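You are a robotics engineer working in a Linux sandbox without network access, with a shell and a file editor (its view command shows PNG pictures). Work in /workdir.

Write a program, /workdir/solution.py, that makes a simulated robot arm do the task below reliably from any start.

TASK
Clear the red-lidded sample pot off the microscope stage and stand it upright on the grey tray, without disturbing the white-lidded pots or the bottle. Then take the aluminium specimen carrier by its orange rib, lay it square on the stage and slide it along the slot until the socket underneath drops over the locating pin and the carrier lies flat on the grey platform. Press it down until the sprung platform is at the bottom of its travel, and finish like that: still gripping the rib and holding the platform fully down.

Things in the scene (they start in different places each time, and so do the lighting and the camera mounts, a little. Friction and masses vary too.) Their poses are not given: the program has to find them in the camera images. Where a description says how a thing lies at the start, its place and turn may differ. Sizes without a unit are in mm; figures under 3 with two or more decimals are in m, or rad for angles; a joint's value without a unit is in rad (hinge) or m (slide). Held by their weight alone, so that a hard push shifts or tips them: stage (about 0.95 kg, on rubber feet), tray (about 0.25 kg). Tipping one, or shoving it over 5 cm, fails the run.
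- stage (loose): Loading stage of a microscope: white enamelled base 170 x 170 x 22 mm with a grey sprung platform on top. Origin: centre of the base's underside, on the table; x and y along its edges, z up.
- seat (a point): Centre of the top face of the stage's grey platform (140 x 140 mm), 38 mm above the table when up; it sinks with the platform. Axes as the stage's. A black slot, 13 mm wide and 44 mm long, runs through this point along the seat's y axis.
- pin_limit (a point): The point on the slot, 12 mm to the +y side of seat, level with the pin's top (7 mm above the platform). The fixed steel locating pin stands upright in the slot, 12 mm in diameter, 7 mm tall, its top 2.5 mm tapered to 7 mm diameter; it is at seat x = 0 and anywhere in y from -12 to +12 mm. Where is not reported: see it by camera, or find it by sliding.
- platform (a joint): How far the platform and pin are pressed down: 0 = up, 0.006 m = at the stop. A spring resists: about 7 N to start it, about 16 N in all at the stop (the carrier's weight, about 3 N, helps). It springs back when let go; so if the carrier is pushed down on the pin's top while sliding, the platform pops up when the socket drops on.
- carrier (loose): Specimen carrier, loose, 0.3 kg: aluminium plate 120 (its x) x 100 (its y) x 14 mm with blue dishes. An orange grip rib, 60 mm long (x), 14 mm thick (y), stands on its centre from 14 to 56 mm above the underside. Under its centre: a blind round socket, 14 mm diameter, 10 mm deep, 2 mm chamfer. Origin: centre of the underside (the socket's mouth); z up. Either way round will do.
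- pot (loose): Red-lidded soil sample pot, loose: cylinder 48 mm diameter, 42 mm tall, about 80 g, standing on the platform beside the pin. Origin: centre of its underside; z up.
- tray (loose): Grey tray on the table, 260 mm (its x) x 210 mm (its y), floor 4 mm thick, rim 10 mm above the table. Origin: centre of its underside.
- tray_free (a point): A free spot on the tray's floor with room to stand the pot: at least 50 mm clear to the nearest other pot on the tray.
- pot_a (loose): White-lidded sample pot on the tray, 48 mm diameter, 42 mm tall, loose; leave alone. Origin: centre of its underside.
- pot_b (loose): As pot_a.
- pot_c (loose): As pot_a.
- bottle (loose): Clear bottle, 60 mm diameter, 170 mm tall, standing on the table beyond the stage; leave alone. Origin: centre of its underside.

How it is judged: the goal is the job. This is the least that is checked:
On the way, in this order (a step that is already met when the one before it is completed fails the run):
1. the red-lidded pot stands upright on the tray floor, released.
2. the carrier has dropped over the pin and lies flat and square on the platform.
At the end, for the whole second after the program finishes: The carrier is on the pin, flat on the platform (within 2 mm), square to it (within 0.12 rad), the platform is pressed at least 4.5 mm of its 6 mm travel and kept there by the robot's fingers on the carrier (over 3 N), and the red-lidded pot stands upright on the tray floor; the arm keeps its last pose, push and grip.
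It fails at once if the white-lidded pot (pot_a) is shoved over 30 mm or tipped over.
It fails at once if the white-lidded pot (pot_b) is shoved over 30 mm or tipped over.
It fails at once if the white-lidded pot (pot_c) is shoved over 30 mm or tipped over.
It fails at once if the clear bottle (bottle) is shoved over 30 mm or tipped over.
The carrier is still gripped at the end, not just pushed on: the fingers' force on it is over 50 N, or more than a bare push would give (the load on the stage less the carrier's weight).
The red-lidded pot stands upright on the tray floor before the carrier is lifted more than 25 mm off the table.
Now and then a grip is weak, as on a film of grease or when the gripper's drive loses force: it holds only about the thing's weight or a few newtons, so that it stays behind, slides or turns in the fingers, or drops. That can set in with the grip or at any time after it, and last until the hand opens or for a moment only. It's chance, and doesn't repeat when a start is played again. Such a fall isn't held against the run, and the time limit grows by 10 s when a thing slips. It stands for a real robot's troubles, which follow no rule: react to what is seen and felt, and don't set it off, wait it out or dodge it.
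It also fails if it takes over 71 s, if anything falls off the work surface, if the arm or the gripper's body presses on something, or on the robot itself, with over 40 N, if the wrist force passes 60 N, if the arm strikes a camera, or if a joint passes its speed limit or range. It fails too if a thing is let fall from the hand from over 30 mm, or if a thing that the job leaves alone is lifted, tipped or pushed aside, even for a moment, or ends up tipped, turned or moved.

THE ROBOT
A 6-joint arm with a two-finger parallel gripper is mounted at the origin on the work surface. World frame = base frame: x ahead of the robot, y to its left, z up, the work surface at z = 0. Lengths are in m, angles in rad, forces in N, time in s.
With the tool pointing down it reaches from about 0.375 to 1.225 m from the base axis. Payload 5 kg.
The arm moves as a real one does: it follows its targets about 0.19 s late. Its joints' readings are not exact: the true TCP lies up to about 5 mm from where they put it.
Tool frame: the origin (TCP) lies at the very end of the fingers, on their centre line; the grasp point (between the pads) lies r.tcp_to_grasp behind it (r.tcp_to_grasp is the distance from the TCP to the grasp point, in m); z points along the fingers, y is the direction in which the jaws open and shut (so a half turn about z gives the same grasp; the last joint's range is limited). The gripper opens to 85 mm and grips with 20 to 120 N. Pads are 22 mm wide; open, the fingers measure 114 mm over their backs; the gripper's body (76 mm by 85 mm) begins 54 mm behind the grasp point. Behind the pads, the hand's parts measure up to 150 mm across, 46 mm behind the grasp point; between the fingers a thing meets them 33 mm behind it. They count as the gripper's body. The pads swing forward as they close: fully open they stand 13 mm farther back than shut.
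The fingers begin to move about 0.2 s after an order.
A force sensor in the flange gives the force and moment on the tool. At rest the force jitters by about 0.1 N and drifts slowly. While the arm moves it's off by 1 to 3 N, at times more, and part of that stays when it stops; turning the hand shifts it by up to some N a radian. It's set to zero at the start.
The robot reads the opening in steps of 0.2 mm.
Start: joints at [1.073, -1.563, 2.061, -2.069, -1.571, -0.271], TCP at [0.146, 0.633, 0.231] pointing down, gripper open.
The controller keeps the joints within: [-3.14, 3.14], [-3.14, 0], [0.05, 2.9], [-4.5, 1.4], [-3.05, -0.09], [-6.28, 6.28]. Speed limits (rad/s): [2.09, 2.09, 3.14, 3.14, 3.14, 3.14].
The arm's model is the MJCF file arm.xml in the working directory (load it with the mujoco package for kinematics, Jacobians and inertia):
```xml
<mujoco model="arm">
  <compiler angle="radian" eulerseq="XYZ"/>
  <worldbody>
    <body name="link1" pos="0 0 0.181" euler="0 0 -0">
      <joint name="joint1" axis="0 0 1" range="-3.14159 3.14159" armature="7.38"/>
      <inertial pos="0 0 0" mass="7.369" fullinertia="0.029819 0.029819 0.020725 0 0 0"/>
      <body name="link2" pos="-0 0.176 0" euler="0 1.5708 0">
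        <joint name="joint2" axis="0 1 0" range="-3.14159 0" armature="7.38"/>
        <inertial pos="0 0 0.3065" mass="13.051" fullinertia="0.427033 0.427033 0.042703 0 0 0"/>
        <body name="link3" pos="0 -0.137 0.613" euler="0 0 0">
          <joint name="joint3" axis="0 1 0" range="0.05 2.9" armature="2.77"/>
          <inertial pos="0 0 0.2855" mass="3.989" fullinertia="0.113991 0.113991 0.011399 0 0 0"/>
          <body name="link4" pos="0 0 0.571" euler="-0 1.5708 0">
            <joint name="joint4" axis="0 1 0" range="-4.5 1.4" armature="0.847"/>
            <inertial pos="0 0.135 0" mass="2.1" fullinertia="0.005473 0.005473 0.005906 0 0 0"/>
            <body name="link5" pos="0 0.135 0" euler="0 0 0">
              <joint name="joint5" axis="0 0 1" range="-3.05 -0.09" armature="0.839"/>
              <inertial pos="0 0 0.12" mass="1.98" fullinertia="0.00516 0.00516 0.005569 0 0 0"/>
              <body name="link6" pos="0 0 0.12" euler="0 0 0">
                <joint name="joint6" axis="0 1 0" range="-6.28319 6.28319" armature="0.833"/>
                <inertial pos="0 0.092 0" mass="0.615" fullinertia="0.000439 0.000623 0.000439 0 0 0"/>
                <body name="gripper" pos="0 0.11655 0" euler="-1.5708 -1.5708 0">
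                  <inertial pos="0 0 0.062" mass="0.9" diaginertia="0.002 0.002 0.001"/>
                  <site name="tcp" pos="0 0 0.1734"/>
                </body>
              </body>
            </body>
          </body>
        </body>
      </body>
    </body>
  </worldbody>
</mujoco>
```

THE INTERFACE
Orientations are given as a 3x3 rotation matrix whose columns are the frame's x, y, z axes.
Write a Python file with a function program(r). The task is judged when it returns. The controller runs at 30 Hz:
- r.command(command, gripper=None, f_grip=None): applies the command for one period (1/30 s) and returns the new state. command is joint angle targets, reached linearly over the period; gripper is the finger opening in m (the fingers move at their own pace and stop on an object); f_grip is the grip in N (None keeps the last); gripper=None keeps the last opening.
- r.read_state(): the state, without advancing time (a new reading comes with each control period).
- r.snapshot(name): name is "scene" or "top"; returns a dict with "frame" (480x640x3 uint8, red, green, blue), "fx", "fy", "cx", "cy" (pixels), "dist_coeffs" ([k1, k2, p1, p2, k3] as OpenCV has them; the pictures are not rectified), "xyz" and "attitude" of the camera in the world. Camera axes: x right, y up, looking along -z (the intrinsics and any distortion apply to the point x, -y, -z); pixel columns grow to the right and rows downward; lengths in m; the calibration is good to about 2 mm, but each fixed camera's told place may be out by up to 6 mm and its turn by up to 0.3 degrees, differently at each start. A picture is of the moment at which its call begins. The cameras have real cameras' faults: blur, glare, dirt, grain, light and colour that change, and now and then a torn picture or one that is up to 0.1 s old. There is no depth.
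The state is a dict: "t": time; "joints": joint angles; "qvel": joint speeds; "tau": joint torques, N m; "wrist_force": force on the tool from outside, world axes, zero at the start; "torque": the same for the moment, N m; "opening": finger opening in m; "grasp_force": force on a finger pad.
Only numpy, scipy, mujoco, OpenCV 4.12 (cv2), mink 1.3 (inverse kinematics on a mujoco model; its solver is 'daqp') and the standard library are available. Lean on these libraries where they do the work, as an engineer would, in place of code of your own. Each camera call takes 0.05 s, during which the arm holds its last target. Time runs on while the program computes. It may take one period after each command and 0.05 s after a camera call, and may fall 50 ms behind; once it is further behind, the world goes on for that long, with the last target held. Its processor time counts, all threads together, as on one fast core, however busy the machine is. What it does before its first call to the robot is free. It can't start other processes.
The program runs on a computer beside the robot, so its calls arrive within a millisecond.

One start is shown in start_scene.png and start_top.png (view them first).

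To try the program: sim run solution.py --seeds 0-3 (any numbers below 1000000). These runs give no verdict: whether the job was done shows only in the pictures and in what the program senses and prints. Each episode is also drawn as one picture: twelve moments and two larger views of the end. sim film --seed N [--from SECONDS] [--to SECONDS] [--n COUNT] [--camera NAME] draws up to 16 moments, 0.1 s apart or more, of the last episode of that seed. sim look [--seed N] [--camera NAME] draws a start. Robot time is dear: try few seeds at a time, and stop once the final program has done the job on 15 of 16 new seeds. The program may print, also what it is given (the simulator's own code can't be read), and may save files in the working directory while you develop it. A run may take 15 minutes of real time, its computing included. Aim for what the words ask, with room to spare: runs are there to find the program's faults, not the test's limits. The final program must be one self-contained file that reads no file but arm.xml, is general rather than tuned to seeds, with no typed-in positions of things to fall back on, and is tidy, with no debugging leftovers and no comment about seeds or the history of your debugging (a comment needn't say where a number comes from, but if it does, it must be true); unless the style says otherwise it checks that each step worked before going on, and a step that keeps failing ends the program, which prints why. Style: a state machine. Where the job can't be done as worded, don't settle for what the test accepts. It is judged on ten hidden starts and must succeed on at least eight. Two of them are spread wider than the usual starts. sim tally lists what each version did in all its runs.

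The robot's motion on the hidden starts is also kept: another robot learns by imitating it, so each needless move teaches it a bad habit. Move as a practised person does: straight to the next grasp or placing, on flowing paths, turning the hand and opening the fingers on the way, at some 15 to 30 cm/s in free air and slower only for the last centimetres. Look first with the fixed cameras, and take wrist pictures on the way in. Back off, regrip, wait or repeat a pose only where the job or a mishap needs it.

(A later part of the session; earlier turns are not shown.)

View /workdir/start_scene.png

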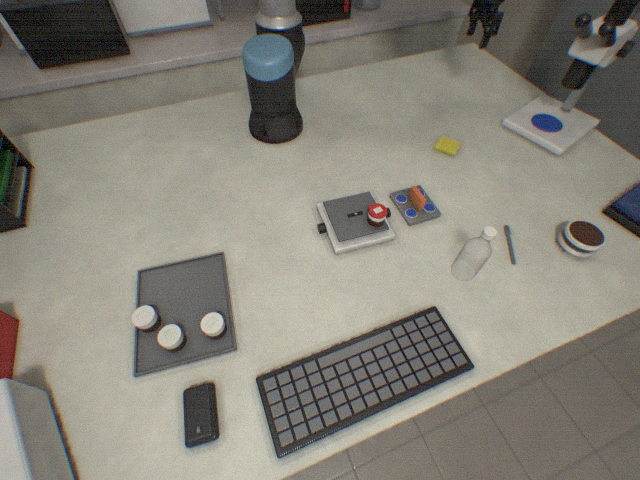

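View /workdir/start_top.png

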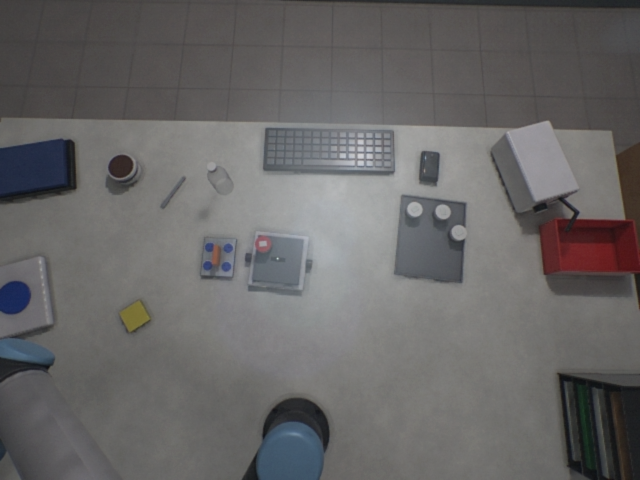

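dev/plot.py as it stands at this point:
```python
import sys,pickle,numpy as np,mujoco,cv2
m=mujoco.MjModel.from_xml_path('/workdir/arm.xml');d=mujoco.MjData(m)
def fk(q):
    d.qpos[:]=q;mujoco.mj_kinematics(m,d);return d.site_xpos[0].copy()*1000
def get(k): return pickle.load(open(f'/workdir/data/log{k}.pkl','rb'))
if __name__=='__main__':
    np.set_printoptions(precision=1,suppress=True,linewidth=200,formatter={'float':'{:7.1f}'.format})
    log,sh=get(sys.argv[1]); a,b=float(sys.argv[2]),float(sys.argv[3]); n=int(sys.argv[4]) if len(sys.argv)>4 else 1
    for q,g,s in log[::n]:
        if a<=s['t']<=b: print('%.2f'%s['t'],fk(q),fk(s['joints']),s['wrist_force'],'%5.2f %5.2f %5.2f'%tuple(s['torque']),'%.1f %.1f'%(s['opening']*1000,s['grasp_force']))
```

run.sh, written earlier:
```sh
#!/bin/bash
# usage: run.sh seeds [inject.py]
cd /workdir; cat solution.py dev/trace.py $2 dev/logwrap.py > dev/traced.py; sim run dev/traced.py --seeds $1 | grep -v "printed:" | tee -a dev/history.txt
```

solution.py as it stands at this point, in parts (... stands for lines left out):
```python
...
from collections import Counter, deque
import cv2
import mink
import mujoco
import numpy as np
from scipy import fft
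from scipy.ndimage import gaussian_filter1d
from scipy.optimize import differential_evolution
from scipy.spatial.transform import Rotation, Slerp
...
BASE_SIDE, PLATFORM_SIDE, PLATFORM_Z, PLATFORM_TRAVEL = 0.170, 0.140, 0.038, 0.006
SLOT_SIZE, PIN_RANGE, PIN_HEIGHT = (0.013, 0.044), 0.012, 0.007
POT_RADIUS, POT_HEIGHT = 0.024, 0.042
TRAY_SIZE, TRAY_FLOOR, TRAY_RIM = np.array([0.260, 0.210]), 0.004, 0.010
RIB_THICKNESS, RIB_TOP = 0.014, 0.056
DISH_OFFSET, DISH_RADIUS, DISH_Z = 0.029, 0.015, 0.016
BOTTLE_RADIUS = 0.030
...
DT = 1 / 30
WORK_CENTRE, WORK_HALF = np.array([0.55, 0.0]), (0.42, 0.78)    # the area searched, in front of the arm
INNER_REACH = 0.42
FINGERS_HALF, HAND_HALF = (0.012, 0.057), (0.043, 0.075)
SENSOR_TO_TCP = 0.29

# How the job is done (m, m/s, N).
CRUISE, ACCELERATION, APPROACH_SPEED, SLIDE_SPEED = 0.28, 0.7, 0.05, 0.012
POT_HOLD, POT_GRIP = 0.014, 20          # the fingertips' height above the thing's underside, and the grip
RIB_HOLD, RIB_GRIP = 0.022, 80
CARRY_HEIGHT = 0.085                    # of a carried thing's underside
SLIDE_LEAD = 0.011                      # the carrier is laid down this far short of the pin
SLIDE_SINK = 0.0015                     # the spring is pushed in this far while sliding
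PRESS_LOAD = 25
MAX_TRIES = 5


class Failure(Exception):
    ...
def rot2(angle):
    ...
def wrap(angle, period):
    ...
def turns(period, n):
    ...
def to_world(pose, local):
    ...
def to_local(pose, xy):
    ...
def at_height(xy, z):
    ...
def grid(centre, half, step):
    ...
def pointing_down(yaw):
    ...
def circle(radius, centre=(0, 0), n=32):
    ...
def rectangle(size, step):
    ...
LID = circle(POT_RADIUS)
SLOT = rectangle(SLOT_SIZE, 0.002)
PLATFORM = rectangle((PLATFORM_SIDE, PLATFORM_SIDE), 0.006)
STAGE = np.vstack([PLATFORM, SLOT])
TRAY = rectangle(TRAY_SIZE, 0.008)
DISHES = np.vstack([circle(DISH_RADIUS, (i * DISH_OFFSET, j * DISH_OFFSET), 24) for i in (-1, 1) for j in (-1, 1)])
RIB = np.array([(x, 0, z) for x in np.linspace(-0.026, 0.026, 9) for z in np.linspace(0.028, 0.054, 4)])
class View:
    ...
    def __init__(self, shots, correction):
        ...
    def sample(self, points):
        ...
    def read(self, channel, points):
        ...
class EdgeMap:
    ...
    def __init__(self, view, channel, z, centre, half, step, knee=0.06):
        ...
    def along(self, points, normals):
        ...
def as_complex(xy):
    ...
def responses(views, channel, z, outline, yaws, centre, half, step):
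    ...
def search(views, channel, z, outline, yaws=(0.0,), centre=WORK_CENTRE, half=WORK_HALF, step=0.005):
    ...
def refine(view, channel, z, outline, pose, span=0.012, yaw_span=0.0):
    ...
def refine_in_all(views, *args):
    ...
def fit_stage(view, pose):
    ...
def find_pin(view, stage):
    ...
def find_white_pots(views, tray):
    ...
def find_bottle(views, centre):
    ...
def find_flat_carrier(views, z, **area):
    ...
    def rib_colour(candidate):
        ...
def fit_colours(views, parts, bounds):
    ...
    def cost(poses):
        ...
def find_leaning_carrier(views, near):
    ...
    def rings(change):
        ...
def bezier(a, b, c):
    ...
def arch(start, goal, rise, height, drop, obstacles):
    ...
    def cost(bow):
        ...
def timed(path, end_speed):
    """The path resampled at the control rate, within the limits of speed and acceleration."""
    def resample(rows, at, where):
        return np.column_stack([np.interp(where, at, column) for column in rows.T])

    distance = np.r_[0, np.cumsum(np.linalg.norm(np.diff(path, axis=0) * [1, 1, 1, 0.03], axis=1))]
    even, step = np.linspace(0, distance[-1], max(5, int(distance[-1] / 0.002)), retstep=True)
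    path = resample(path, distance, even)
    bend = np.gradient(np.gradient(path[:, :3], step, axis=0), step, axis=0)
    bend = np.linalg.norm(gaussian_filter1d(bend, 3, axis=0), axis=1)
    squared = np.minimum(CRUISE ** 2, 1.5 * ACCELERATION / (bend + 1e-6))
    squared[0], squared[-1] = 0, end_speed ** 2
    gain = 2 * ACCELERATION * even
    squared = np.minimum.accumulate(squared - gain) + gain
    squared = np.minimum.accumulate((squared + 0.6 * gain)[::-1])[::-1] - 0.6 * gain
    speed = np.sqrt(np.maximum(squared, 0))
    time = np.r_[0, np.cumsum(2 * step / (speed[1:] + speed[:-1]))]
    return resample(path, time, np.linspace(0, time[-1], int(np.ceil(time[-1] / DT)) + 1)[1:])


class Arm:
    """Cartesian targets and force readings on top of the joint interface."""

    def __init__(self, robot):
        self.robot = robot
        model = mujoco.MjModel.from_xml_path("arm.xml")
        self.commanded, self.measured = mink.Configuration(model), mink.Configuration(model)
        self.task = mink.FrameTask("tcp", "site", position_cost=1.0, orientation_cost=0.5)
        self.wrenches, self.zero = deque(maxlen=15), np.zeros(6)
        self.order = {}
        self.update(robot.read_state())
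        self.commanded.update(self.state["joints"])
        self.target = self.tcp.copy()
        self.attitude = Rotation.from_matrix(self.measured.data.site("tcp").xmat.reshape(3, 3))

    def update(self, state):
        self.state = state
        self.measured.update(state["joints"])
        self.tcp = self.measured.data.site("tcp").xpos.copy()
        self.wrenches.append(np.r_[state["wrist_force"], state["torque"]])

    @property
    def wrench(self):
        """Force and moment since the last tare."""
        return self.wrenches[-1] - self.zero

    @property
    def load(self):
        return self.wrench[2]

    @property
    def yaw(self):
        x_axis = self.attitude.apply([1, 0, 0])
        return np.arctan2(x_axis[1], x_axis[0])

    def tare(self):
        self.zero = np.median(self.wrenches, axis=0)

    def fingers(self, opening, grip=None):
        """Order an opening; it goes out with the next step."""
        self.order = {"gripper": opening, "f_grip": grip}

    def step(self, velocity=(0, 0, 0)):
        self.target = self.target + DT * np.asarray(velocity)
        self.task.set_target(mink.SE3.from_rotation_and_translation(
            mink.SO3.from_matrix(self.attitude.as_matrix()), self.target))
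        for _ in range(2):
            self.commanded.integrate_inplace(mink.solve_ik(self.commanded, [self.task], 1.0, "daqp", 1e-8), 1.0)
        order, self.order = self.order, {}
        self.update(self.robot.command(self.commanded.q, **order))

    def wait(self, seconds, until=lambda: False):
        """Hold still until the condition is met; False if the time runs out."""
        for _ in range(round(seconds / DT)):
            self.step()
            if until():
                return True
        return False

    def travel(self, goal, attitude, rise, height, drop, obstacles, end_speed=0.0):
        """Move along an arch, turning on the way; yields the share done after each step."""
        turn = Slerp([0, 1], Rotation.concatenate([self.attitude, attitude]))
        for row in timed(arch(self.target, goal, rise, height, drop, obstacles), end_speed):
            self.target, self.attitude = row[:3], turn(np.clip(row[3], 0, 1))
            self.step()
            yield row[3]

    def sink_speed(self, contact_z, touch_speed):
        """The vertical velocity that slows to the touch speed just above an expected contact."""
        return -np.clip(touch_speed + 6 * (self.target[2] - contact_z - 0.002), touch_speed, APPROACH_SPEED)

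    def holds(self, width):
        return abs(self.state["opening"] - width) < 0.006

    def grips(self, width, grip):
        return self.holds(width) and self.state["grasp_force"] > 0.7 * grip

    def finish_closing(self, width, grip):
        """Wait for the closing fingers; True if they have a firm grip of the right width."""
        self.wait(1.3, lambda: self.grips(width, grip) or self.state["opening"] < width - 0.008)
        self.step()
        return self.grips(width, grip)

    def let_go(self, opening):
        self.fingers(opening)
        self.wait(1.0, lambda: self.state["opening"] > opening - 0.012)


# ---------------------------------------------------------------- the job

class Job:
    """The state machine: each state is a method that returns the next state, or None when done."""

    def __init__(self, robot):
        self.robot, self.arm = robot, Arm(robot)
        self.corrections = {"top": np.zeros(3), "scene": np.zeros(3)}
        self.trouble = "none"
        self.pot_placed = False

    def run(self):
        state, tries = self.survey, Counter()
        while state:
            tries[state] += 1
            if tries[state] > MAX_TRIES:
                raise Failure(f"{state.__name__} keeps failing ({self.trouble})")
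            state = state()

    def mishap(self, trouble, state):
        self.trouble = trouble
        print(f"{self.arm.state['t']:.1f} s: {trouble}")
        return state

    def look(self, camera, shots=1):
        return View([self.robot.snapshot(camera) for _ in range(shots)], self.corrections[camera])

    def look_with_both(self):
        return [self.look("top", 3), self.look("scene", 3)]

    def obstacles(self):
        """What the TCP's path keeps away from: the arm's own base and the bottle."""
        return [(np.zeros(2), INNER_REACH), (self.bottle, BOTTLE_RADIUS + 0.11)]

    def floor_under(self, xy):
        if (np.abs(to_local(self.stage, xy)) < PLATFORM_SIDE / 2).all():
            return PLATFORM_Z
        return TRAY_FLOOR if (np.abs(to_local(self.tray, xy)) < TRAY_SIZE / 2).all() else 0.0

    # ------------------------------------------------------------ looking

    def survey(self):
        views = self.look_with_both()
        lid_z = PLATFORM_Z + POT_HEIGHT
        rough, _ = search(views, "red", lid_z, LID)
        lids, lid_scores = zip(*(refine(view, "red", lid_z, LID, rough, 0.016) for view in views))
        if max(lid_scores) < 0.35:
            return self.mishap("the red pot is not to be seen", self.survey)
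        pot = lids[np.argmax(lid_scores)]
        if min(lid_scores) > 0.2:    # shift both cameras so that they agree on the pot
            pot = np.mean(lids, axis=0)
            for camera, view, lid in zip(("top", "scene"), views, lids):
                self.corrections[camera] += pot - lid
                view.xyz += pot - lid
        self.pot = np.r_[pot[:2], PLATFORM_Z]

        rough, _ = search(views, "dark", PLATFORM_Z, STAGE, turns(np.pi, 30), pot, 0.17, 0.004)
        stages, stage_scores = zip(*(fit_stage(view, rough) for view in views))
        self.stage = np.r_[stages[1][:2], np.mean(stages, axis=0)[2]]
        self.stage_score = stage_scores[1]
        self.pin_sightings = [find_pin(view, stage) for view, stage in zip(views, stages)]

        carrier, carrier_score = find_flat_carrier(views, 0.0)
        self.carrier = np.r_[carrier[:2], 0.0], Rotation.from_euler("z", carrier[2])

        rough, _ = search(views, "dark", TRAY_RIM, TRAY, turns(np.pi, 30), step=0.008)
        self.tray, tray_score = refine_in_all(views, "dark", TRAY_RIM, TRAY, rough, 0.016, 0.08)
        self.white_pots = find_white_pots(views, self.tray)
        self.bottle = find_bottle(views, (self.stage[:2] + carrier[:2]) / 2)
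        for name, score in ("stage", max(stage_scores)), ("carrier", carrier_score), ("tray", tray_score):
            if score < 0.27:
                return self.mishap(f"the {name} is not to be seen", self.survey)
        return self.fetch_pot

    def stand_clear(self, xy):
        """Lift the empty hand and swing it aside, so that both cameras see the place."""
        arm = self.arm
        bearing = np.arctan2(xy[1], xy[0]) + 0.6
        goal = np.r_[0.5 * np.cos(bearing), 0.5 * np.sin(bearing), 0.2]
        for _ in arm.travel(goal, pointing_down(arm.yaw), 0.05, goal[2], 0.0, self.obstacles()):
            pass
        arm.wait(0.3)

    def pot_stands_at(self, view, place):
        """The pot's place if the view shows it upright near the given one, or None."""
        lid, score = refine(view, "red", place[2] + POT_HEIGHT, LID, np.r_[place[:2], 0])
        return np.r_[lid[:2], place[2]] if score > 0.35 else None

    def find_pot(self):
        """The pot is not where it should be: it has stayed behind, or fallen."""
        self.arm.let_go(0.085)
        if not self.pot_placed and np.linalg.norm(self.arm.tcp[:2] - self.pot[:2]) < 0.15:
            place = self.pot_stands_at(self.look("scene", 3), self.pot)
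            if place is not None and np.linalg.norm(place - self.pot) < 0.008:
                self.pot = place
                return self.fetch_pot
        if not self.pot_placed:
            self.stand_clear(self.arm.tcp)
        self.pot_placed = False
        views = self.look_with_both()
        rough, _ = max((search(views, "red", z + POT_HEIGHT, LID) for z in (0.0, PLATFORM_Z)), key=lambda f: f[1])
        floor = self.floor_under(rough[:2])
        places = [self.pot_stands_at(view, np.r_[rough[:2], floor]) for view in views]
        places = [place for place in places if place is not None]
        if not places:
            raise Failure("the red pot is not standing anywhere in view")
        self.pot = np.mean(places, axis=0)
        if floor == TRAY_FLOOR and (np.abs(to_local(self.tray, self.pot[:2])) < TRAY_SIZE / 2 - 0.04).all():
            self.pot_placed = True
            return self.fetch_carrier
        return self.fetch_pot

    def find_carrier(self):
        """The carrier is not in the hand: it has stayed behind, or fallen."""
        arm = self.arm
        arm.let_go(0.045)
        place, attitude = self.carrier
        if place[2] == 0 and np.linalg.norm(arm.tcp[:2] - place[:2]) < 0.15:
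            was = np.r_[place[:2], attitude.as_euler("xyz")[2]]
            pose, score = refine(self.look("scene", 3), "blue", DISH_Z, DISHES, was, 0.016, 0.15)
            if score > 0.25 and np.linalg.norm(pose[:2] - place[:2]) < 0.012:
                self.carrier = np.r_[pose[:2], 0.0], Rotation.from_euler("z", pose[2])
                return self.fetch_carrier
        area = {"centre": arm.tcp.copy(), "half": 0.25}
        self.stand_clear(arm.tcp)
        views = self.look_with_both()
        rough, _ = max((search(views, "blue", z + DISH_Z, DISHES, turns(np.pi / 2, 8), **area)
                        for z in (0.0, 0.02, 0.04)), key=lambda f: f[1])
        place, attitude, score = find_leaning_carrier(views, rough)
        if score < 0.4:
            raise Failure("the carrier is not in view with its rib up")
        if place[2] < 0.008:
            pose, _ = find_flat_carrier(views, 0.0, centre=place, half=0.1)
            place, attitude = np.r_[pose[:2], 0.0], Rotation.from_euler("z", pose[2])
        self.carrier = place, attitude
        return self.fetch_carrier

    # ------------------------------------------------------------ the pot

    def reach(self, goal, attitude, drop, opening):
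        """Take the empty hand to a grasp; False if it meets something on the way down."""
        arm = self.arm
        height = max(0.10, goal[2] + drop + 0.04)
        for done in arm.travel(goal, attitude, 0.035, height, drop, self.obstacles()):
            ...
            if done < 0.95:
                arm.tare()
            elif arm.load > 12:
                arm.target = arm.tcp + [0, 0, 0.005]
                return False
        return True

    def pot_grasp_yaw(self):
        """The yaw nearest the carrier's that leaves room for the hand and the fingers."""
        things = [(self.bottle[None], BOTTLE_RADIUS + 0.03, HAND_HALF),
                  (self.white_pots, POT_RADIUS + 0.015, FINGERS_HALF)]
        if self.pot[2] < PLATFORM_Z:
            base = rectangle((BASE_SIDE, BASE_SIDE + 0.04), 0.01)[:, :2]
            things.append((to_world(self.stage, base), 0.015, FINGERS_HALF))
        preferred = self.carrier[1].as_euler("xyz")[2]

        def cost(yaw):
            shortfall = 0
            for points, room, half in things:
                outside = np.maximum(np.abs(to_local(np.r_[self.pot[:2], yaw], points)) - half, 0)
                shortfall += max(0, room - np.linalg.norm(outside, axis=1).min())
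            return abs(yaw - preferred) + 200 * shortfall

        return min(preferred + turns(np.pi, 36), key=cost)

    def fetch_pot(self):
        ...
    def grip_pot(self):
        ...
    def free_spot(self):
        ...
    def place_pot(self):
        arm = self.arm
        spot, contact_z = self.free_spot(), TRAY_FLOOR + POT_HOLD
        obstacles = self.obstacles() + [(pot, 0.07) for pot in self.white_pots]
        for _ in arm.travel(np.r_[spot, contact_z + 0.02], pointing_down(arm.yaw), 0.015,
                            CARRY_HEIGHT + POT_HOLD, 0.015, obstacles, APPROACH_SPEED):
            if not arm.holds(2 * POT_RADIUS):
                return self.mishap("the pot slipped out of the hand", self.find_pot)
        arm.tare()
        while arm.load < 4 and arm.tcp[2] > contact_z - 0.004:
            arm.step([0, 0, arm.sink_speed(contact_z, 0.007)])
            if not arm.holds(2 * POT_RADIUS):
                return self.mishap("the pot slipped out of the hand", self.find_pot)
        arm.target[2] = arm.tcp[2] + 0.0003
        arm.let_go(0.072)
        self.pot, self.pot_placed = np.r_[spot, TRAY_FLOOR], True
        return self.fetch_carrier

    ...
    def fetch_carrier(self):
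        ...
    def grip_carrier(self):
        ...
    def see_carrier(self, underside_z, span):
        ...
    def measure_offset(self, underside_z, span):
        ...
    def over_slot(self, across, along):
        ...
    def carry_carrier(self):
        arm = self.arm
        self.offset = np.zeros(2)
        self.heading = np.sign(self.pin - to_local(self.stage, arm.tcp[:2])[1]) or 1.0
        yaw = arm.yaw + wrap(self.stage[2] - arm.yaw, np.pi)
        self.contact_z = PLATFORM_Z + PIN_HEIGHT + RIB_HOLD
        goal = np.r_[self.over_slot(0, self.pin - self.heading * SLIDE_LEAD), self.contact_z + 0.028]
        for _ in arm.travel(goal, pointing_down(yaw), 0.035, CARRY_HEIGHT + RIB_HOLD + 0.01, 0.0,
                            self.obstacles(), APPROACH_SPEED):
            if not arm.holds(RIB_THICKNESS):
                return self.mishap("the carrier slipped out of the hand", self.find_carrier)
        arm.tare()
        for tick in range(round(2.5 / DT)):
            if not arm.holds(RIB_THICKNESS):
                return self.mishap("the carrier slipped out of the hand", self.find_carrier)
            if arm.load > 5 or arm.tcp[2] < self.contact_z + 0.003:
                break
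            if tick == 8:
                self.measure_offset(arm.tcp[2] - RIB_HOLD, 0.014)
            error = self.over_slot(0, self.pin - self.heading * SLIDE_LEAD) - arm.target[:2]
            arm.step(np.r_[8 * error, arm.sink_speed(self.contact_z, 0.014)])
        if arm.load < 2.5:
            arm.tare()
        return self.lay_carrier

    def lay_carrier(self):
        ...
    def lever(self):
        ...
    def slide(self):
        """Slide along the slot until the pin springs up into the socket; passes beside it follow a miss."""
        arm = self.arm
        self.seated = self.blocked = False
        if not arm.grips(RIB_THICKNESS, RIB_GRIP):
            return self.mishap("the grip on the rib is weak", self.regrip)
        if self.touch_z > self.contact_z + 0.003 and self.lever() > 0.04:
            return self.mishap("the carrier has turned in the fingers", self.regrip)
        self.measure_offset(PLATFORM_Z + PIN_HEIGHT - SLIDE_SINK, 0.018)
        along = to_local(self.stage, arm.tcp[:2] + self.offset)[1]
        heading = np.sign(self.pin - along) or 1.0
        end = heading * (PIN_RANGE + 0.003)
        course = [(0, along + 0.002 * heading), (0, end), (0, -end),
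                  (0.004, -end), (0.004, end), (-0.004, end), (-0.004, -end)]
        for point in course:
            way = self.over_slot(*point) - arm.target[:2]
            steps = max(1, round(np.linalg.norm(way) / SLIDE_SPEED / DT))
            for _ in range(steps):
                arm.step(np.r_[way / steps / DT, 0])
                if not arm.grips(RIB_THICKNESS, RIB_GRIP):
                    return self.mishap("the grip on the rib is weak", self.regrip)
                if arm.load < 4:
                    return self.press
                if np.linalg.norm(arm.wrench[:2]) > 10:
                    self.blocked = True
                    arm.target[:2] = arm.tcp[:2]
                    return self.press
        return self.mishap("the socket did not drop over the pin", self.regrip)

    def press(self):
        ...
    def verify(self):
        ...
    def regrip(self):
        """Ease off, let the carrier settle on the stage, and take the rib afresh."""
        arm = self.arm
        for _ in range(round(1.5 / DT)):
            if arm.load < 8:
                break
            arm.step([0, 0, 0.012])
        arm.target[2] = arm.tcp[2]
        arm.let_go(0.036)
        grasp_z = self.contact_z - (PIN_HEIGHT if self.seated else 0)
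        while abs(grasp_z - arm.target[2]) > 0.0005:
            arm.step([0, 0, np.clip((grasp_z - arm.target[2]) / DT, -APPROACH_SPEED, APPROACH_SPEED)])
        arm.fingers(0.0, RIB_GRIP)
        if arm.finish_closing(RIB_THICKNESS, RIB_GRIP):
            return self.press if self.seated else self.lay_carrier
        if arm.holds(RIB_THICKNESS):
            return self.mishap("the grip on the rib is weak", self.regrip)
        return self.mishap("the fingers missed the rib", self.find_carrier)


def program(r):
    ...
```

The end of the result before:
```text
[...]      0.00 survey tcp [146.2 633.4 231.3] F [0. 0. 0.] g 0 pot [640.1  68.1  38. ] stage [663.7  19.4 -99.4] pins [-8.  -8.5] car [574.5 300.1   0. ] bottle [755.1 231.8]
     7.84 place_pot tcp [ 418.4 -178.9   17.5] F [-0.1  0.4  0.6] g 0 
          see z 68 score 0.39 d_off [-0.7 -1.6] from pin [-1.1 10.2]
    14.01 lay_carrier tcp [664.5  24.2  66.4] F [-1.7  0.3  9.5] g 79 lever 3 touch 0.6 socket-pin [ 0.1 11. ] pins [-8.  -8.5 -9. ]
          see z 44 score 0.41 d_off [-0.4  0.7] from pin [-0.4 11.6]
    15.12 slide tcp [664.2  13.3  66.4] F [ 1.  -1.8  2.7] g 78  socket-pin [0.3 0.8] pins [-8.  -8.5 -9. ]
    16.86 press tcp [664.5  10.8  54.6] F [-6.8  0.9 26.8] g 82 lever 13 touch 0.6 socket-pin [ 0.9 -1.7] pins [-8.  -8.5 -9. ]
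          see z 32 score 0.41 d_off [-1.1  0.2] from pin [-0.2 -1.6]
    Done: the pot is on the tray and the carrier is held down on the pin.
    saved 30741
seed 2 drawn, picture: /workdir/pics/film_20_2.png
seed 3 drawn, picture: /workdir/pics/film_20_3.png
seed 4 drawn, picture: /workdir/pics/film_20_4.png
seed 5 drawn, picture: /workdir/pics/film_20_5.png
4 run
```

```bash
cd /workdir/dev; python plot.py 32192 4.0 5.8 2; echo; python plot.py 32192 17.2 24.4 4; sim tally
```

View /workdir/pics/film_20_3.png

```text
4.05 [  579.1    -8.9    52.0] [  578.9    -8.7    60.6] [   -0.5    -2.1    -0.5] -0.03 -0.03 -0.02 85.0 0.0
4.12 [  579.1    -8.9    52.0] [  579.0    -8.8    56.8] [    0.3    -2.1    -0.5] -0.04 -0.03 -0.02 85.0 0.0
4.18 [  579.1    -8.9    52.0] [  579.0    -8.8    54.4] [    0.4    -1.5    -1.1] -0.05 -0.02 -0.01 85.0 0.0
4.25 [  579.1    -8.9    52.0] [  579.0    -8.8    53.2] [   -0.0    -1.6    -0.3] -0.03 -0.01 -0.01 85.0 0.0
4.32 [  579.1    -8.9    52.0] [  579.0    -8.9    52.5] [   -0.1    -1.8    -0.3] -0.04 -0.03 -0.02 77.2 0.0
4.38 [  579.1    -8.9    52.0] [  579.1    -8.9    52.3] [   -0.5    -2.1    -0.1] -0.04 -0.02 -0.01 68.2 0.0
4.45 [  579.1    -8.9    52.0] [  579.1    -8.9    52.1] [   -0.6    -2.0     0.1] -0.03 -0.02 -0.02 58.5 0.0
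4.52 [  579.1    -8.9    52.0] [  579.1    -8.9    52.1] [   -0.9    -1.7     0.8]  0.14  0.00 -0.01 48.5 0.5
4.58 [  579.1    -8.9    52.0] [  579.3    -8.9    52.2] [   -2.1    -1.6     4.8]  0.15  0.39 -0.02 47.4 25.1
4.65 [  579.1    -8.9    53.8] [  579.3    -8.9    52.2] [   -1.6    -1.6     3.8]  0.12  0.30 -0.00 47.4 25.1
4.72 [  579.1    -8.9    58.1] [  579.1    -8.9    52.5] [   -0.6    -1.7    -1.5] -0.03 -0.02 -0.01 47.4 24.4
4.78 [  579.1    -8.9    65.8] [  578.9    -8.8    53.8] [   -0.3    -2.2    -2.1] -0.04 -0.02 -0.02 47.7 10.4
4.85 [  578.8   -11.3    75.3] [  578.9    -8.8    57.2] [   -0.2    -1.3    -2.6] -0.02 -0.02 -0.00 47.9 2.5
4.92 [  577.9   -19.0    82.9] [  578.9    -9.3    63.0] [    0.0    -0.9    -2.2]  0.17 -0.05 -0.02 47.9 1.8
4.98 [  576.4   -31.4    88.7] [  578.7   -11.8    70.3] [   -0.3    -0.0    -1.7]  0.23 -0.02 -0.02 47.9 1.1
5.05 [  574.5   -47.6    93.1] [  578.2   -17.7    77.4] [    0.7    -0.2    -1.0]  0.27 -0.06 -0.01 47.7 1.1
5.12 [  572.4   -65.7    95.9] [  577.2   -27.4    83.8] [    0.9    -0.7    -0.5]  0.15 -0.02 -0.01 41.8 0.0
5.18 [  572.4   -65.7    95.9] [  575.8   -40.4    88.9] [   -0.3    -2.7    -0.0] -0.13 -0.02  0.00 31.3 0.0
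5.25 [  572.4   -65.7    95.9] [  574.6   -51.8    92.3] [   -0.0    -4.0     0.1] -0.26 -0.01 -0.01 20.7 0.0
5.32 [  572.4   -65.7    95.9] [  573.7   -58.7    94.2] [    0.4    -3.2     0.2] -0.19 -0.01 -0.00 10.0 0.0
5.38 [  572.4   -65.7    95.9] [  573.1   -62.3    95.1] [    0.4    -2.4    -0.3] -0.12 -0.01 -0.02 18.4 0.0
5.45 [  572.4   -65.7    95.9] [  572.7   -64.1    95.5] [    0.5    -1.9    -0.2] -0.08 -0.01 -0.02 28.2 0.0
5.52 [  572.4   -65.7    95.9] [  572.6   -64.9    95.7] [    0.2    -1.3    -0.7] -0.05 -0.02 -0.02 38.2 0.0
5.58 [  572.4   -65.7    95.9] [  572.5   -65.3    95.8] [    0.4    -1.3    -0.6] -0.04 -0.01 -0.00 48.2 0.0
5.65 [  572.4   -65.7    95.9] [  572.4   -65.5    95.9] [    0.6    -1.3    -0.8] -0.04 -0.01 -0.01 58.1 0.0
5.72 [  572.4   -65.7    95.9] [  572.4   -65.6    95.9] [    0.5    -1.4    -0.6] -0.04 -0.02 -0.01 67.6 0.0
5.78 [  572.4   -65.7    95.9] [  572.4   -65.7    95.9] [    0.7    -1.5    -0.7] -0.03 -0.03  0.00 76.8 0.0

17.23 [  409.7   317.1    30.4] [  410.3   315.7    52.8] [    0.4    -2.0    -1.3]  0.02 -0.01 -0.01 44.9 0.0
17.37 [  409.7   317.1    23.4] [  409.8   316.8    36.4] [   -0.0    -2.2    -1.0] -0.02  0.00 -0.01 44.9 0.0
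17.65 [  409.7   317.1    22.0] [  409.6   317.1    23.0] [    0.4    -2.0    -0.5] -0.04 -0.01 -0.01 43.6 0.0
17.78 [  409.7   317.1    22.0] [  409.7   317.1    22.2] [   -0.0     6.8     4.5]  1.69  0.03 -0.02 24.3 1.5
17.92 [  409.7   317.1    22.0] [  410.1   317.3    22.4] [   -1.9    -3.5    10.3] -0.04  0.57  0.05 13.1 78.1
18.05 [  409.7   317.1    28.2] [  409.9   317.2    22.6] [    0.4    -1.7    -2.1]  0.17 -0.11 -0.03 13.1 77.6
18.18 [  409.7   317.1    46.6] [  409.3   317.0    27.2] [    0.6    -2.7    -4.9] -0.02 -0.00 -0.01 13.1 77.2
18.32 [  411.3   314.2    75.2] [  409.4   316.9    42.0] [    0.6    -1.2    -4.0] -0.00  0.01 -0.01 13.3 60.7
18.45 [  420.9   297.0    98.0] [  411.5   314.1    66.0] [   -0.6     0.0    -3.5]  0.17  0.09 -0.01 13.3 59.4
18.58 [  437.5   267.1   111.2] [  419.4   300.6    89.3] [   -0.5    -0.2    -3.3]  0.19  0.11 -0.01 13.3 59.4
18.72 [  455.4   235.1   116.2] [  433.5   275.8   105.2] [   -0.8    -0.9    -3.2]  0.05  0.03 -0.02 13.3 59.4
18.85 [  473.4   202.8   117.0] [  450.3   245.7   113.2] [   -0.9    -1.6    -3.1]  0.02 -0.02 -0.03 13.3 59.4
18.98 [  491.4   170.5   117.0] [  468.0   213.9   115.9] [   -0.9    -0.9    -2.8] -0.02  0.01 -0.01 13.3 59.4
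19.12 [  509.4   138.2   117.0] [  485.8   181.8   116.6] [   -0.6    -1.7    -3.5] -0.02 -0.01 -0.01 13.3 59.4
19.25 [  527.3   106.0   117.0] [  503.7   149.6   116.8] [    0.2    -2.1    -2.8] -0.02 -0.01 -0.01 13.3 59.4
19.38 [  545.3    73.7   117.0] [  521.7   117.4   116.8] [    0.5    -2.6    -3.6] -0.05 -0.01 -0.01 13.3 59.4
19.52 [  563.3    41.4   116.5] [  539.6    85.2   116.9] [    0.3    -1.8    -3.6] -0.04 -0.01  0.00 13.3 59.4
19.65 [  580.0    11.5   114.6] [  557.6    52.9   116.5] [    0.8    -0.9    -2.4] -0.05 -0.05 -0.01 13.3 59.4
19.78 [  592.9   -11.8   111.0] [  574.4    22.7   115.0] [    0.7    -3.5    -3.1] -0.12 -0.07 -0.01 13.3 59.4
19.92 [  602.0   -28.1   105.2] [  588.2    -2.5   111.8] [   -1.0    -2.3    -2.9] -0.14 -0.08 -0.01 13.3 59.4
20.05 [  606.1   -35.4    96.9] [  598.3   -21.0   106.7] [    0.3    -2.0    -3.3] -0.17 -0.11 -0.01 13.3 59.4
20.18 [  606.2   -35.6    90.0] [  603.8   -31.3    99.4] [    0.5    -3.0    -3.4] -0.16 -0.10 -0.01 13.3 59.4
20.32 [  606.2   -35.6    83.3] [  605.5   -34.5    92.2] [   -0.3    -1.1    -3.5] -0.06 -0.04 -0.01 13.3 59.4
20.50 [  606.9   -35.2    76.7] [  605.9   -35.3    83.7] [    0.1    -1.6    -3.0] -0.03 -0.01 -0.01 13.3 59.4
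20.63 [  607.2   -35.0    70.9] [  606.5   -35.2    78.3] [    0.2    -1.5    -3.6] -0.02 -0.03 -0.01 13.3 59.4
20.77 [  607.3   -35.0    68.4] [  606.8   -35.0    72.8] [   -0.5    -1.9    -4.1] -0.05 -0.03 -0.02 13.3 59.4
20.90 [  607.3   -34.9    66.5] [  607.0   -34.9    69.3] [    0.5    -1.7    -3.3] -0.04 -0.03 -0.03 13.3 59.4
21.03 [  607.3   -34.9    66.2] [  607.3   -34.9    67.3] [   -0.7     0.3     4.7]  0.40  0.33 -0.04 13.3 59.5
21.22 [  607.5   -35.3    66.2] [  607.5   -34.9    66.4] [   -1.1     0.5     5.6]  0.51  0.31 -0.03 13.3 59.4
21.35 [  608.5   -36.5    66.2] [  607.8   -35.3    66.4] [   -1.1     0.4     5.3]  0.47  0.28 -0.02 13.3 59.4
21.48 [  608.8   -38.0    66.2] [  608.5   -36.2    66.4] [   -0.6     0.5     4.8]  0.45  0.27 -0.02 13.3 59.4
21.62 [  608.9   -39.6    66.2] [  608.9   -37.6    66.5] [   -0.6     0.4     4.7]  0.55  0.09 -0.02 13.3 59.4
21.75 [  609.0   -41.2    66.2] [  609.1   -39.1    66.5] [   -0.1     1.2     5.1]  0.57  0.01  0.00 13.3 59.4
21.88 [  609.1   -42.8    66.2] [  609.3   -40.7    66.5] [    0.6     1.2     4.8]  0.58 -0.02 -0.01 13.3 59.4
22.02 [  609.1   -44.4    66.2] [  609.3   -42.3    66.5] [    0.2     1.3     4.0]  0.59 -0.02 -0.01 13.3 59.4
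22.15 [  609.2   -46.0    66.2] [  609.4   -43.9    66.5] [    1.2    -5.1    -1.9] -1.00 -0.27  0.01 13.3 58.2
22.28 [  609.2   -46.0    64.6] [  609.2   -45.3    66.0] [    0.6    -1.2    -2.2] -0.20 -0.11 -0.01 13.3 58.3
22.42 [  609.2   -46.0    63.0] [  609.3   -45.9    65.0] [    0.5    -2.7    -0.1] -0.54 -0.22 -0.01 13.3 58.4
22.55 [  609.2   -46.0    61.4] [  609.3   -46.1    63.5] [    1.3    -4.7    -2.3] -0.97 -0.34 -0.01 13.3 58.1
22.68 [  609.3   -46.1    59.8] [  609.3   -46.2    61.9] [    1.2    -4.9    -1.9] -1.02 -0.38 -0.01 13.3 58.1
22.82 [  609.3   -46.2    58.2] [  609.3   -46.4    60.4] [   -2.8    -5.1     4.3] -0.89  0.79  0.03 13.3 58.9
22.95 [  609.2   -46.3    56.6] [  609.5   -46.4    59.0] [   -1.0    -3.5     6.6] -0.42  0.48  0.03 13.3 59.5
23.08 [  609.2   -46.3    55.0] [  609.6   -46.5    57.6] [    0.4    -2.0     6.8] -0.07  0.04  0.02 13.3 61.4
23.22 [  609.2   -46.3    53.4] [  609.6   -46.5    56.0] [    0.9    -1.9     6.0] -0.06 -0.04  0.01 13.3 61.6
23.35 [  609.2   -46.3    51.8] [  609.6   -46.5    54.4] [    0.7    -2.6     6.0] -0.07 -0.02  0.01 13.3 61.6
23.48 [  609.2   -46.3    50.2] [  609.6   -46.5    52.8] [   -0.0    -1.6     6.9]  0.01  0.14  0.02 13.3 59.5
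23.62 [  609.2   -46.3    49.1] [  609.7   -46.5    51.2] [   -1.0    -1.7     9.0]  0.10  0.41  0.02 13.3 59.6
23.75 [  609.2   -46.3    48.6] [  609.7   -46.5    50.1] [   -2.2    -1.1    11.1]  0.19  0.62  0.02 13.4 59.8
23.88 [  609.1   -46.3    48.2] [  609.7   -46.5    49.4] [   -2.9    -1.0    12.3]  0.23  0.78  0.01 13.4 59.5
24.02 [  609.0   -46.3    47.9] [  609.7   -46.5    49.0] [   -2.4    -1.0    12.9]  0.26  0.72  0.02 13.4 59.6
24.15 [  608.9   -46.2    47.6] [  609.8   -46.5    48.8] [   -4.6     0.2    18.9]  0.64  1.24  0.01 13.4 60.5
24.28 [  608.7   -46.1    47.5] [  609.9   -46.5    48.7] [   -4.4     0.9    22.1]  0.82  1.24  0.01 13.4 59.7
version 1, dev/cap.py: 2 runs, on seeds 0-1; peak wrist force 0 N, highest fall 0 mm, largest shift of a thing to be left alone 0 mm
version 2, dev/cap.py: 12 runs, on seeds 0-11; peak wrist force 0 N, highest fall 0 mm, largest shift of a thing to be left alone 0 mm
version 3, dev/exp1.py: 2 runs, on seeds 0-1; peak wrist force 46 N, highest fall 0 mm, largest shift of a thing to be left alone 0 mm
version 4, dev/traced.py: 4 runs, on seeds 2-5; peak wrist force 24 N, highest fall 0 mm, largest shift of a thing to be left alone 0 mm
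The program as it stands hasn't run.
```

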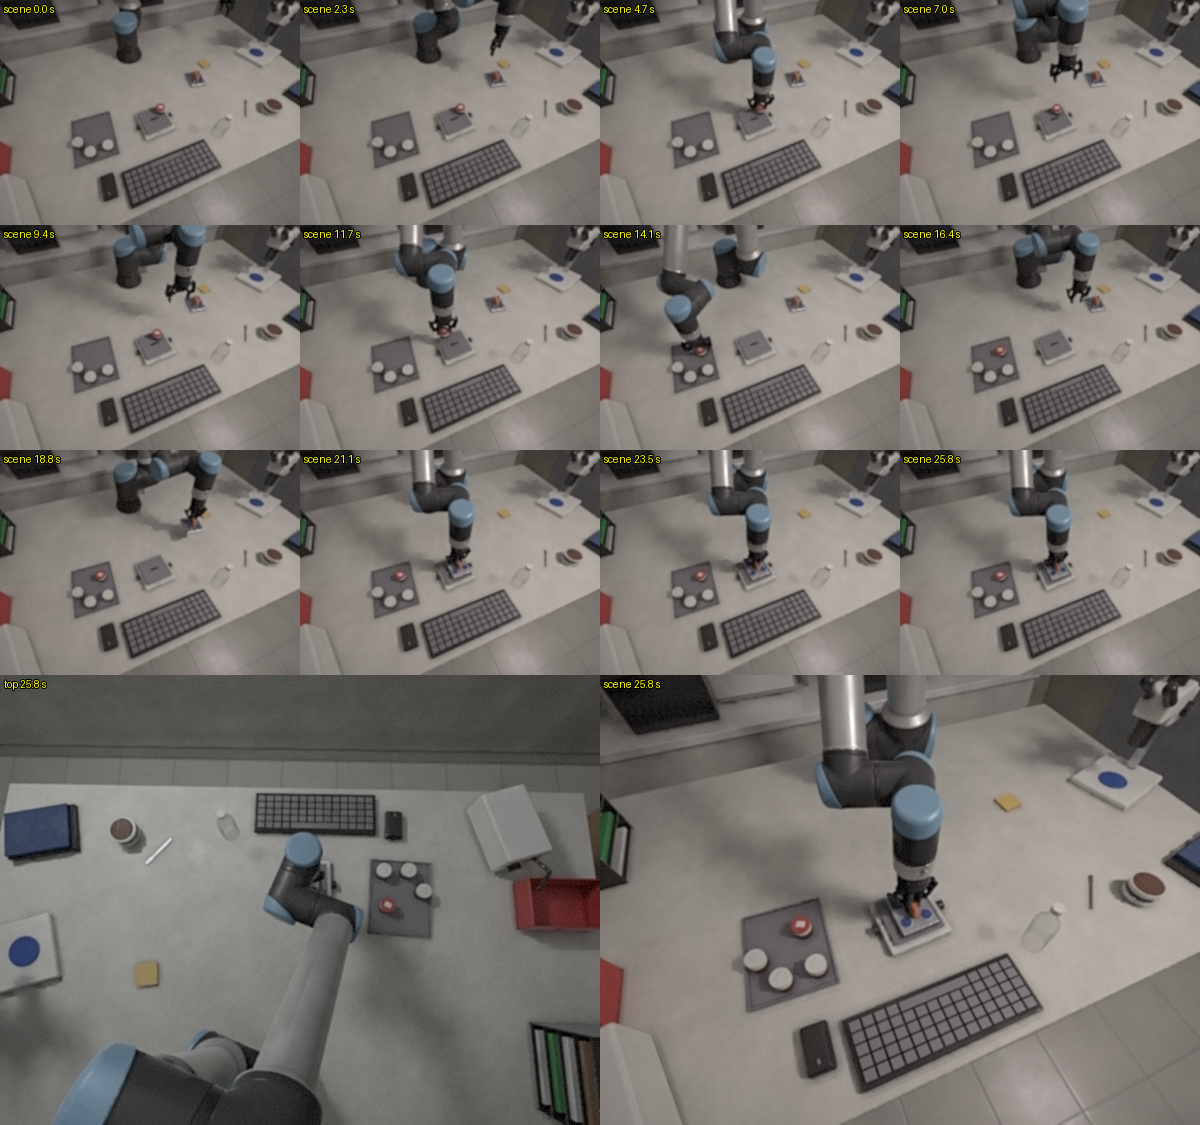

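```bash
cd /workdir; python - <<'E'
s=open('solution.py').read()
def rep(a,b,n=1):
    global s
    assert s.count(a)>=1,a
    s=s.replace(a,b) if n==0 else s.replace(a,b,n)
rep('''self.state["grasp_force"] > 0.7 * grip''','''self.state["grasp_force"] > 0.85 * grip''')
rep('''    def let_go(self, opening):''','''    def move_straight(self, goal):
        steps = max(1, round(np.linalg.norm(goal - self.target) / APPROACH_SPEED / DT))
        velocity = (goal - self.target) / steps / DT
        for _ in range(steps):
            self.step(velocity)

    def let_go(self, opening):''')
rep('''    # ------------------------------------------------------------ the pot
''','''    # ------------------------------------------------------------ grasping
''')
rep('''    def pot_grasp_yaw(self):''','''    def set_back(self, grasp, width, grip, opening):
        """Lower a weakly held thing to where it was taken from and open round it; False if it gets away."""
        arm = self.arm
        arm.target[2] = arm.tcp[2]
        arm.tare()
        while arm.tcp[2] > grasp[2] + 0.001 and arm.load < 12:
            touch_speed = 0.01 if arm.grips(width, grip) else APPROACH_SPEED
            arm.step(np.r_[8 * (grasp - arm.target)[:2], -min(touch_speed, -arm.sink_speed(grasp[2], 0.01))])
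            if not arm.holds(width):
                return False
        arm.target[2] = max(arm.tcp[2], grasp[2])
        arm.let_go(opening)
        arm.move_straight(grasp)
        return True

    # ------------------------------------------------------------ the pot

    def pot_grasp_yaw(self):''')
rep('''        for _ in arm.travel(np.r_[spot, contact_z + 0.02], pointing_down(arm.yaw), 0.015,
                            CARRY_HEIGHT + POT_HOLD, 0.015, obstacles, APPROACH_SPEED):
            if not arm.holds(2 * POT_RADIUS):
                return self.mishap("the pot slipped out of the hand", self.find_pot)
''','''        grasp = arm.target.copy()
        for _ in arm.travel(np.r_[spot, contact_z + 0.02], pointing_down(arm.yaw), 0.025,
                            CARRY_HEIGHT + POT_HOLD, 0.015, obstacles, APPROACH_SPEED):
            if not arm.holds(2 * POT_RADIUS):
                return self.mishap("the pot slipped out of the hand", self.find_pot)
            if not arm.grips(2 * POT_RADIUS, POT_GRIP) and np.linalg.norm((arm.tcp - grasp)[:2]) < 0.005:
                kept = self.set_back(grasp, 2 * POT_RADIUS, POT_GRIP, 0.075)
                return self.mishap("the grip on the pot gave way", self.grip_pot if kept else self.find_pot)
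''')
rep('''        for _ in arm.travel(goal, pointing_down(yaw), 0.035, CARRY_HEIGHT + RIB_HOLD + 0.01, 0.0,
                            self.obstacles(), APPROACH_SPEED):
            if not arm.holds(RIB_THICKNESS):
                return self.mishap("the carrier slipped out of the hand", self.find_carrier)
''','''        grasp = arm.target.copy()
        for _ in arm.travel(goal, pointing_down(yaw), 0.04, CARRY_HEIGHT + RIB_HOLD, 0.0,
                            self.obstacles(), APPROACH_SPEED):
            if not arm.holds(RIB_THICKNESS):
                return self.mishap("the carrier slipped out of the hand", self.find_carrier)
            if not arm.grips(RIB_THICKNESS, RIB_GRIP) and np.linalg.norm((arm.tcp - grasp)[:2]) < 0.005:
                kept = self.set_back(grasp, RIB_THICKNESS, RIB_GRIP, 0.045)
                return self.mishap("the grip on the rib gave way", self.grip_carrier if kept else self.find_carrier)
''')
rep("CARRY_HEIGHT = 0.085 ","CARRY_HEIGHT = 0.095 ")
rep('''        if not arm.grips(RIB_THICKNESS, RIB_GRIP):
            return self.mishap("the grip on the rib is weak", self.regrip)
        if self.touch_z''','''        if self.touch_z''')
rep('''                if not arm.grips(RIB_THICKNESS, RIB_GRIP):
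                    return self.mishap("the grip on the rib is weak", self.regrip)
                if arm.load < 4''','''                if not arm.holds(RIB_THICKNESS):
                    return self.mishap("the carrier slipped out of the hand", self.find_carrier)
                if arm.load < 4''')
rep('''        grasp_z = self.contact_z - (PIN_HEIGHT if self.seated else 0)
        while abs(grasp_z - arm.target[2]) > 0.0005:
            arm.step([0, 0, np.clip((grasp_z - arm.target[2]) / DT, -APPROACH_SPEED, APPROACH_SPEED)])
''','''        arm.move_straight(np.r_[arm.target[:2], self.contact_z - (PIN_HEIGHT if self.seated else 0)])
''')
open('solution.py','w').write(s)
E
cat > dev/inj1.py <<'E'

# fault injection (development only), chosen by the start's camera place
_pp=Job.place_pot; _cc=Job.carry_carrier; _sv=Job.survey
_plan={}
def _hook(job,cond,opening,hold,grip):
    a=job.arm; st=a.step; n=[None]
    def step(v=(0,0,0)):
        if n[0] is None and cond(a): n[0]=0; a.fingers(opening); print('   INJECT at',a.tcp*1e3)
        elif n[0] is not None:
            n[0]+=1
            if n[0]==hold and not a.order: a.fingers(0.0,grip)
        st(v)
    a.step=step
def survey(self):
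    o=_sv(self); k='%05d'%int(abs(self.robot.shots[0][2]['xyz'][0])*1e5); _plan.update(PLANS.get(k,{})); return o
def place_pot(self):
    if 'pot' in _plan:
        d=_plan.pop('pot'); _hook(self,lambda a: to_local(self.stage,a.tcp[:2])[1]<d,0.056,4,POT_GRIP)
    if 'low' in _plan:
        f=self.arm.sink_speed; tr=self.arm.travel; d=_plan.pop('low')
        self.arm.sink_speed=lambda z,v: f(z-d,v) if v<.01 else f(z,v)
    return _pp(self)
def carry_carrier(self):
    if 'car' in _plan:
        d=_plan.pop('car'); _hook(self,lambda a: np.linalg.norm(a.tcp[:2]-self.stage[:2])<d,0.022,4,RIB_GRIP)
    if 'pin' in _plan: self.pin=_plan.pop('pin')
    if 'x' in _plan: self.stage[0]+=_plan.pop('x')
    return _cc(self)
Job.survey,Job.place_pot,Job.carry_carrier=survey,place_pot,carry_carrier
E
cat dev/caps.txt | awk '{print $2,$NF}' | tr '\n' ' '
(cat dev/inj1.py; echo "PLANS={'33458':{'low':.015,'car':.17},'29426':{'pot':-.02},'32941':{'pot':-.055},'30782':{'pot':-.13,'car':.07}}") > dev/inj.py; dev/run.sh 6-9 dev/inj.py
```

```text
0: 31496 1: 29746 2: 30889 3: 32192 4: 29851 5: 30741 6: 33458 7: 29426 8: 32941 9: 30782 10: 33427 11: 30442 seed 6: ran (23.82 s, 0.43 s of it while the program computed)
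  peaks (forces smoothed over 0.04 s; joint_speed as a share of its limit): {'wrist_N': 43.75, 'joint_speed': 0.31}
     0.00 survey tcp [146.2 633.4 231.3] F [0. 0. 0.] g 0 pot [641.9 128.1  38. ] stage [604.2  83.2 -45.7] pins [3.  3.5] car [413.2 283.2   0. ] bottle [740.7 223.2]
     7.44 place_pot tcp [ 514.  -198.3   16.6] F [ 0.8 -0.1  0.9] g 0 
       INJECT at [494.3 205.4 115.8]
    12.1 s: the carrier slipped out of the hand
    14.89 find_carrier tcp [343.5 363.3 200. ] F [-0.4  0.4  0.5] g 0 [562.5 146.3  39.8] [ 0.  -0.1 19.2]
          see z 69 score 0.46 d_off [ 0.7 -1.1] from pin [ 0.1 10.3]
    19.82 lay_carrier tcp [604.1  98.6  67.5] F [-1.7  0.2  9.1] g 80 lever 3 touch 1.7 socket-pin [ 0.1 11. ] pins [3.  3.5 3.5]
          see z 44 score 0.45 d_off [-1.1  1.3] from pin [-1.1 12.2]
    20.73 slide tcp [605.   90.6  67.4] F [ 0.4 -1.1  2.5] g 79  socket-pin [0.3 4.3] pins [3.  3.5 3.5]
    22.43 press tcp [605.1  88.3  55.8] F [-6.2  0.  26.4] g 83 lever 8 touch 1.7 socket-pin [0.6 2. ] pins [3.  3.5 3.5]
          see z 32 score 0.45 d_off [0.2 0.2] from pin [0.8 2.2]
    Done: the pot is on the tray and the carrier is held down on the pin.
    saved 33458
seed 7: ran (10.35 s, 0.58 s of it while the program computed)
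  peaks (forces smoothed over 0.04 s; joint_speed as a share of its limit): {'wrist_N': 4.89, 'joint_speed': 0.29}
     0.00 survey tcp [146.2 633.4 231.3] F [0. 0. 0.] g 0 pot [581.    5.3  38. ] stage [ 585.4  -44.6 -135.3] pins [9. 8.] car [426.4 205.3   0. ] bottle [761.9 184.4]
       INJECT at [525.1 -58.4 107.4]
    5.9 s: the pot slipped out of the hand
     5.90 place_pot tcp [ 478.2 -114.5  109.1] F [-0.6 -0.1  0.9] g 0 
    Stopped: the red pot is not standing anywhere in view.
    saved 29426
seed 8: ran (27.13 s, 0.28 s of it while the program computed)
  peaks (forces smoothed over 0.04 s; joint_speed as a share of its limit): {'wrist_N': 29.04, 'joint_speed': 0.42}
     0.00 survey tcp [146.2 633.4 231.3] F [0. 0. 0.] g 0 pot [553.2 118.   38. ] stage [532.3  70.4 140.1] pins [-12. -12.] car [380.9 308.1   0. ] bottle [736.6 245.3]
       INJECT at [534.6   8.8 108.4]
    5.5 s: the pot slipped out of the hand
     5.52 place_pot tcp [521.8 -63.3 109. ] F [ 0.9  0.9 -0.1] g 0 
     8.25 find_pot tcp [463.1 188.2 200. ] F [0.7 0.9 0. ] g 0 [517.4 -68.4   0. ]
    13.78 place_pot tcp [ 479.2 -298.7   18.5] F [0.  0.5 0.4] g 0 
    18.5 s: the grip on the rib gave way
          see z 68 score 0.44 d_off [-2.7 -2. ] from pin [-3.4 10.1]
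    21.77 lay_carrier tcp [534.9  70.5  66.4] F [-2.2  0.3  8.6] g 79 lever 1 touch 0.6 socket-pin [ 0.  10.9] pins [-12. -12. -11. -11.]
          see z 44 score 0.46 d_off [-0.7  0.2] from pin [-0.6 11.2]
    22.38 slide tcp [536.4  65.9  66.4] F [ 0.4 -3.   2.2] g 78  socket-pin [0.3 6.5] pins [-12. -12. -11. -11.]
    25.75 press tcp [536.3  63.5  54.5] F [-1.4  0.6 27.4] g 82 lever 2 touch 0.6 socket-pin [-0.2  4.2] pins [-12. -12. -11. -11.]
          see z 32 score 0.45 d_off [0.2 0. ] from pin [0.1 4.1]
    Done: the pot is on the tray and the carrier is held down on the pin.
    saved 32941
seed 9: ran (37.0 s, 0.53 s of it while the program computed)
  peaks (forces smoothed over 0.04 s; joint_speed as a share of its limit): {'wrist_N': 28.27, 'joint_speed': 0.39}
     0.00 survey tcp [146.2 633.4 231.3] F [0. 0. 0.] g 0 pot [520.  122.2  38. ] stage [510.3  72.1 137.9] pins [-7.  -9.5] car [538.2 312.8   0. ] bottle [756.3 232.4]
    5.6 s: the grip on the pot gave way
     5.62 place_pot tcp [520.  122.2  52.7] F [ 0.1 -0.9  0.4] g 0 
       INJECT at [516.3 -62.8 108.9]
    7.5 s: the pot slipped out of the hand
     7.55 place_pot tcp [ 514.6 -136.4  109. ] F [-0.3  0.1  0.1] g 0 
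    10.32 find_pot tcp [484.1 124.7 200. ] F [ 0.1 -0.9  0.3] g 0 [ 518.6 -146.8    0. ]
    15.65 place_pot tcp [ 510.  -294.3   18.5] F [0.1 0.3 0.7] g 0 
       INJECT at [518.3 138.4 114.8]
    20.9 s: the carrier slipped out of the hand
    23.60 find_carrier tcp [368.5 337.8 200. ] F [ 1.1  0.2 -0. ] g 0 [509.1  97.2  44.1] [-4.1 -1.1  7.7]
          see z 69 score 0.43 d_off [-0.2  1.6] from pin [-0.2 12.9]
    28.28 lay_carrier tcp [510.5  71.7  68. ] F [-1.8  0.3  8.5] g 79 lever 17 touch 2.3 socket-pin [ 0.1 11. ] pins [-7.  -9.5 -9.5]
          see z 44 score 0.45 d_off [-1.3  0.4] from pin [-1.2 11.7]
    29.37 slide tcp [513.3  62.   68.1] F [ 0.8 -1.8  2.5] g 79  socket-pin [0.3 1.6] pins [-7.  -9.5 -9.5]
    31.10 press tcp [513.5  59.3  56.6] F [-5.6 -0.6 24.7] g 82 lever 56 touch 2.3 socket-pin [ 0.1 -1.1] pins [-7.  -9.5 -9.5]
          see z 32 score 0.45 d_off [0.4 1.1] from pin [ 0.7 -0. ]
    31.2 s: the carrier is not flat on the platform
    32.58 regrip tcp [512.2  59.4  60.1] F [-1.6 -1.2  6.2] g 78 
    35.62 press tcp [512.4  59.3  54. ] F [ 1.9  0.2 21.3] g 81 lever 18 touch 2.3 socket-pin [-0.9 -0.9] pins [-7.  -9.5 -9.5]
          see z 32 score 0.44 d_off [0.9 1.1] from pin [0.1 0.1]
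    Done: the pot is on the tray and the carrier is held down on the pin.
    saved 30782
seed 6 drawn, picture: /workdir/pics/film_24_6.png
seed 7 drawn, picture: /workdir/pics/film_24_7.png
seed 8 drawn, picture: /workdir/pics/film_24_8.png
seed 9 drawn, picture: /workdir/pics/film_24_9.png
4 run
```

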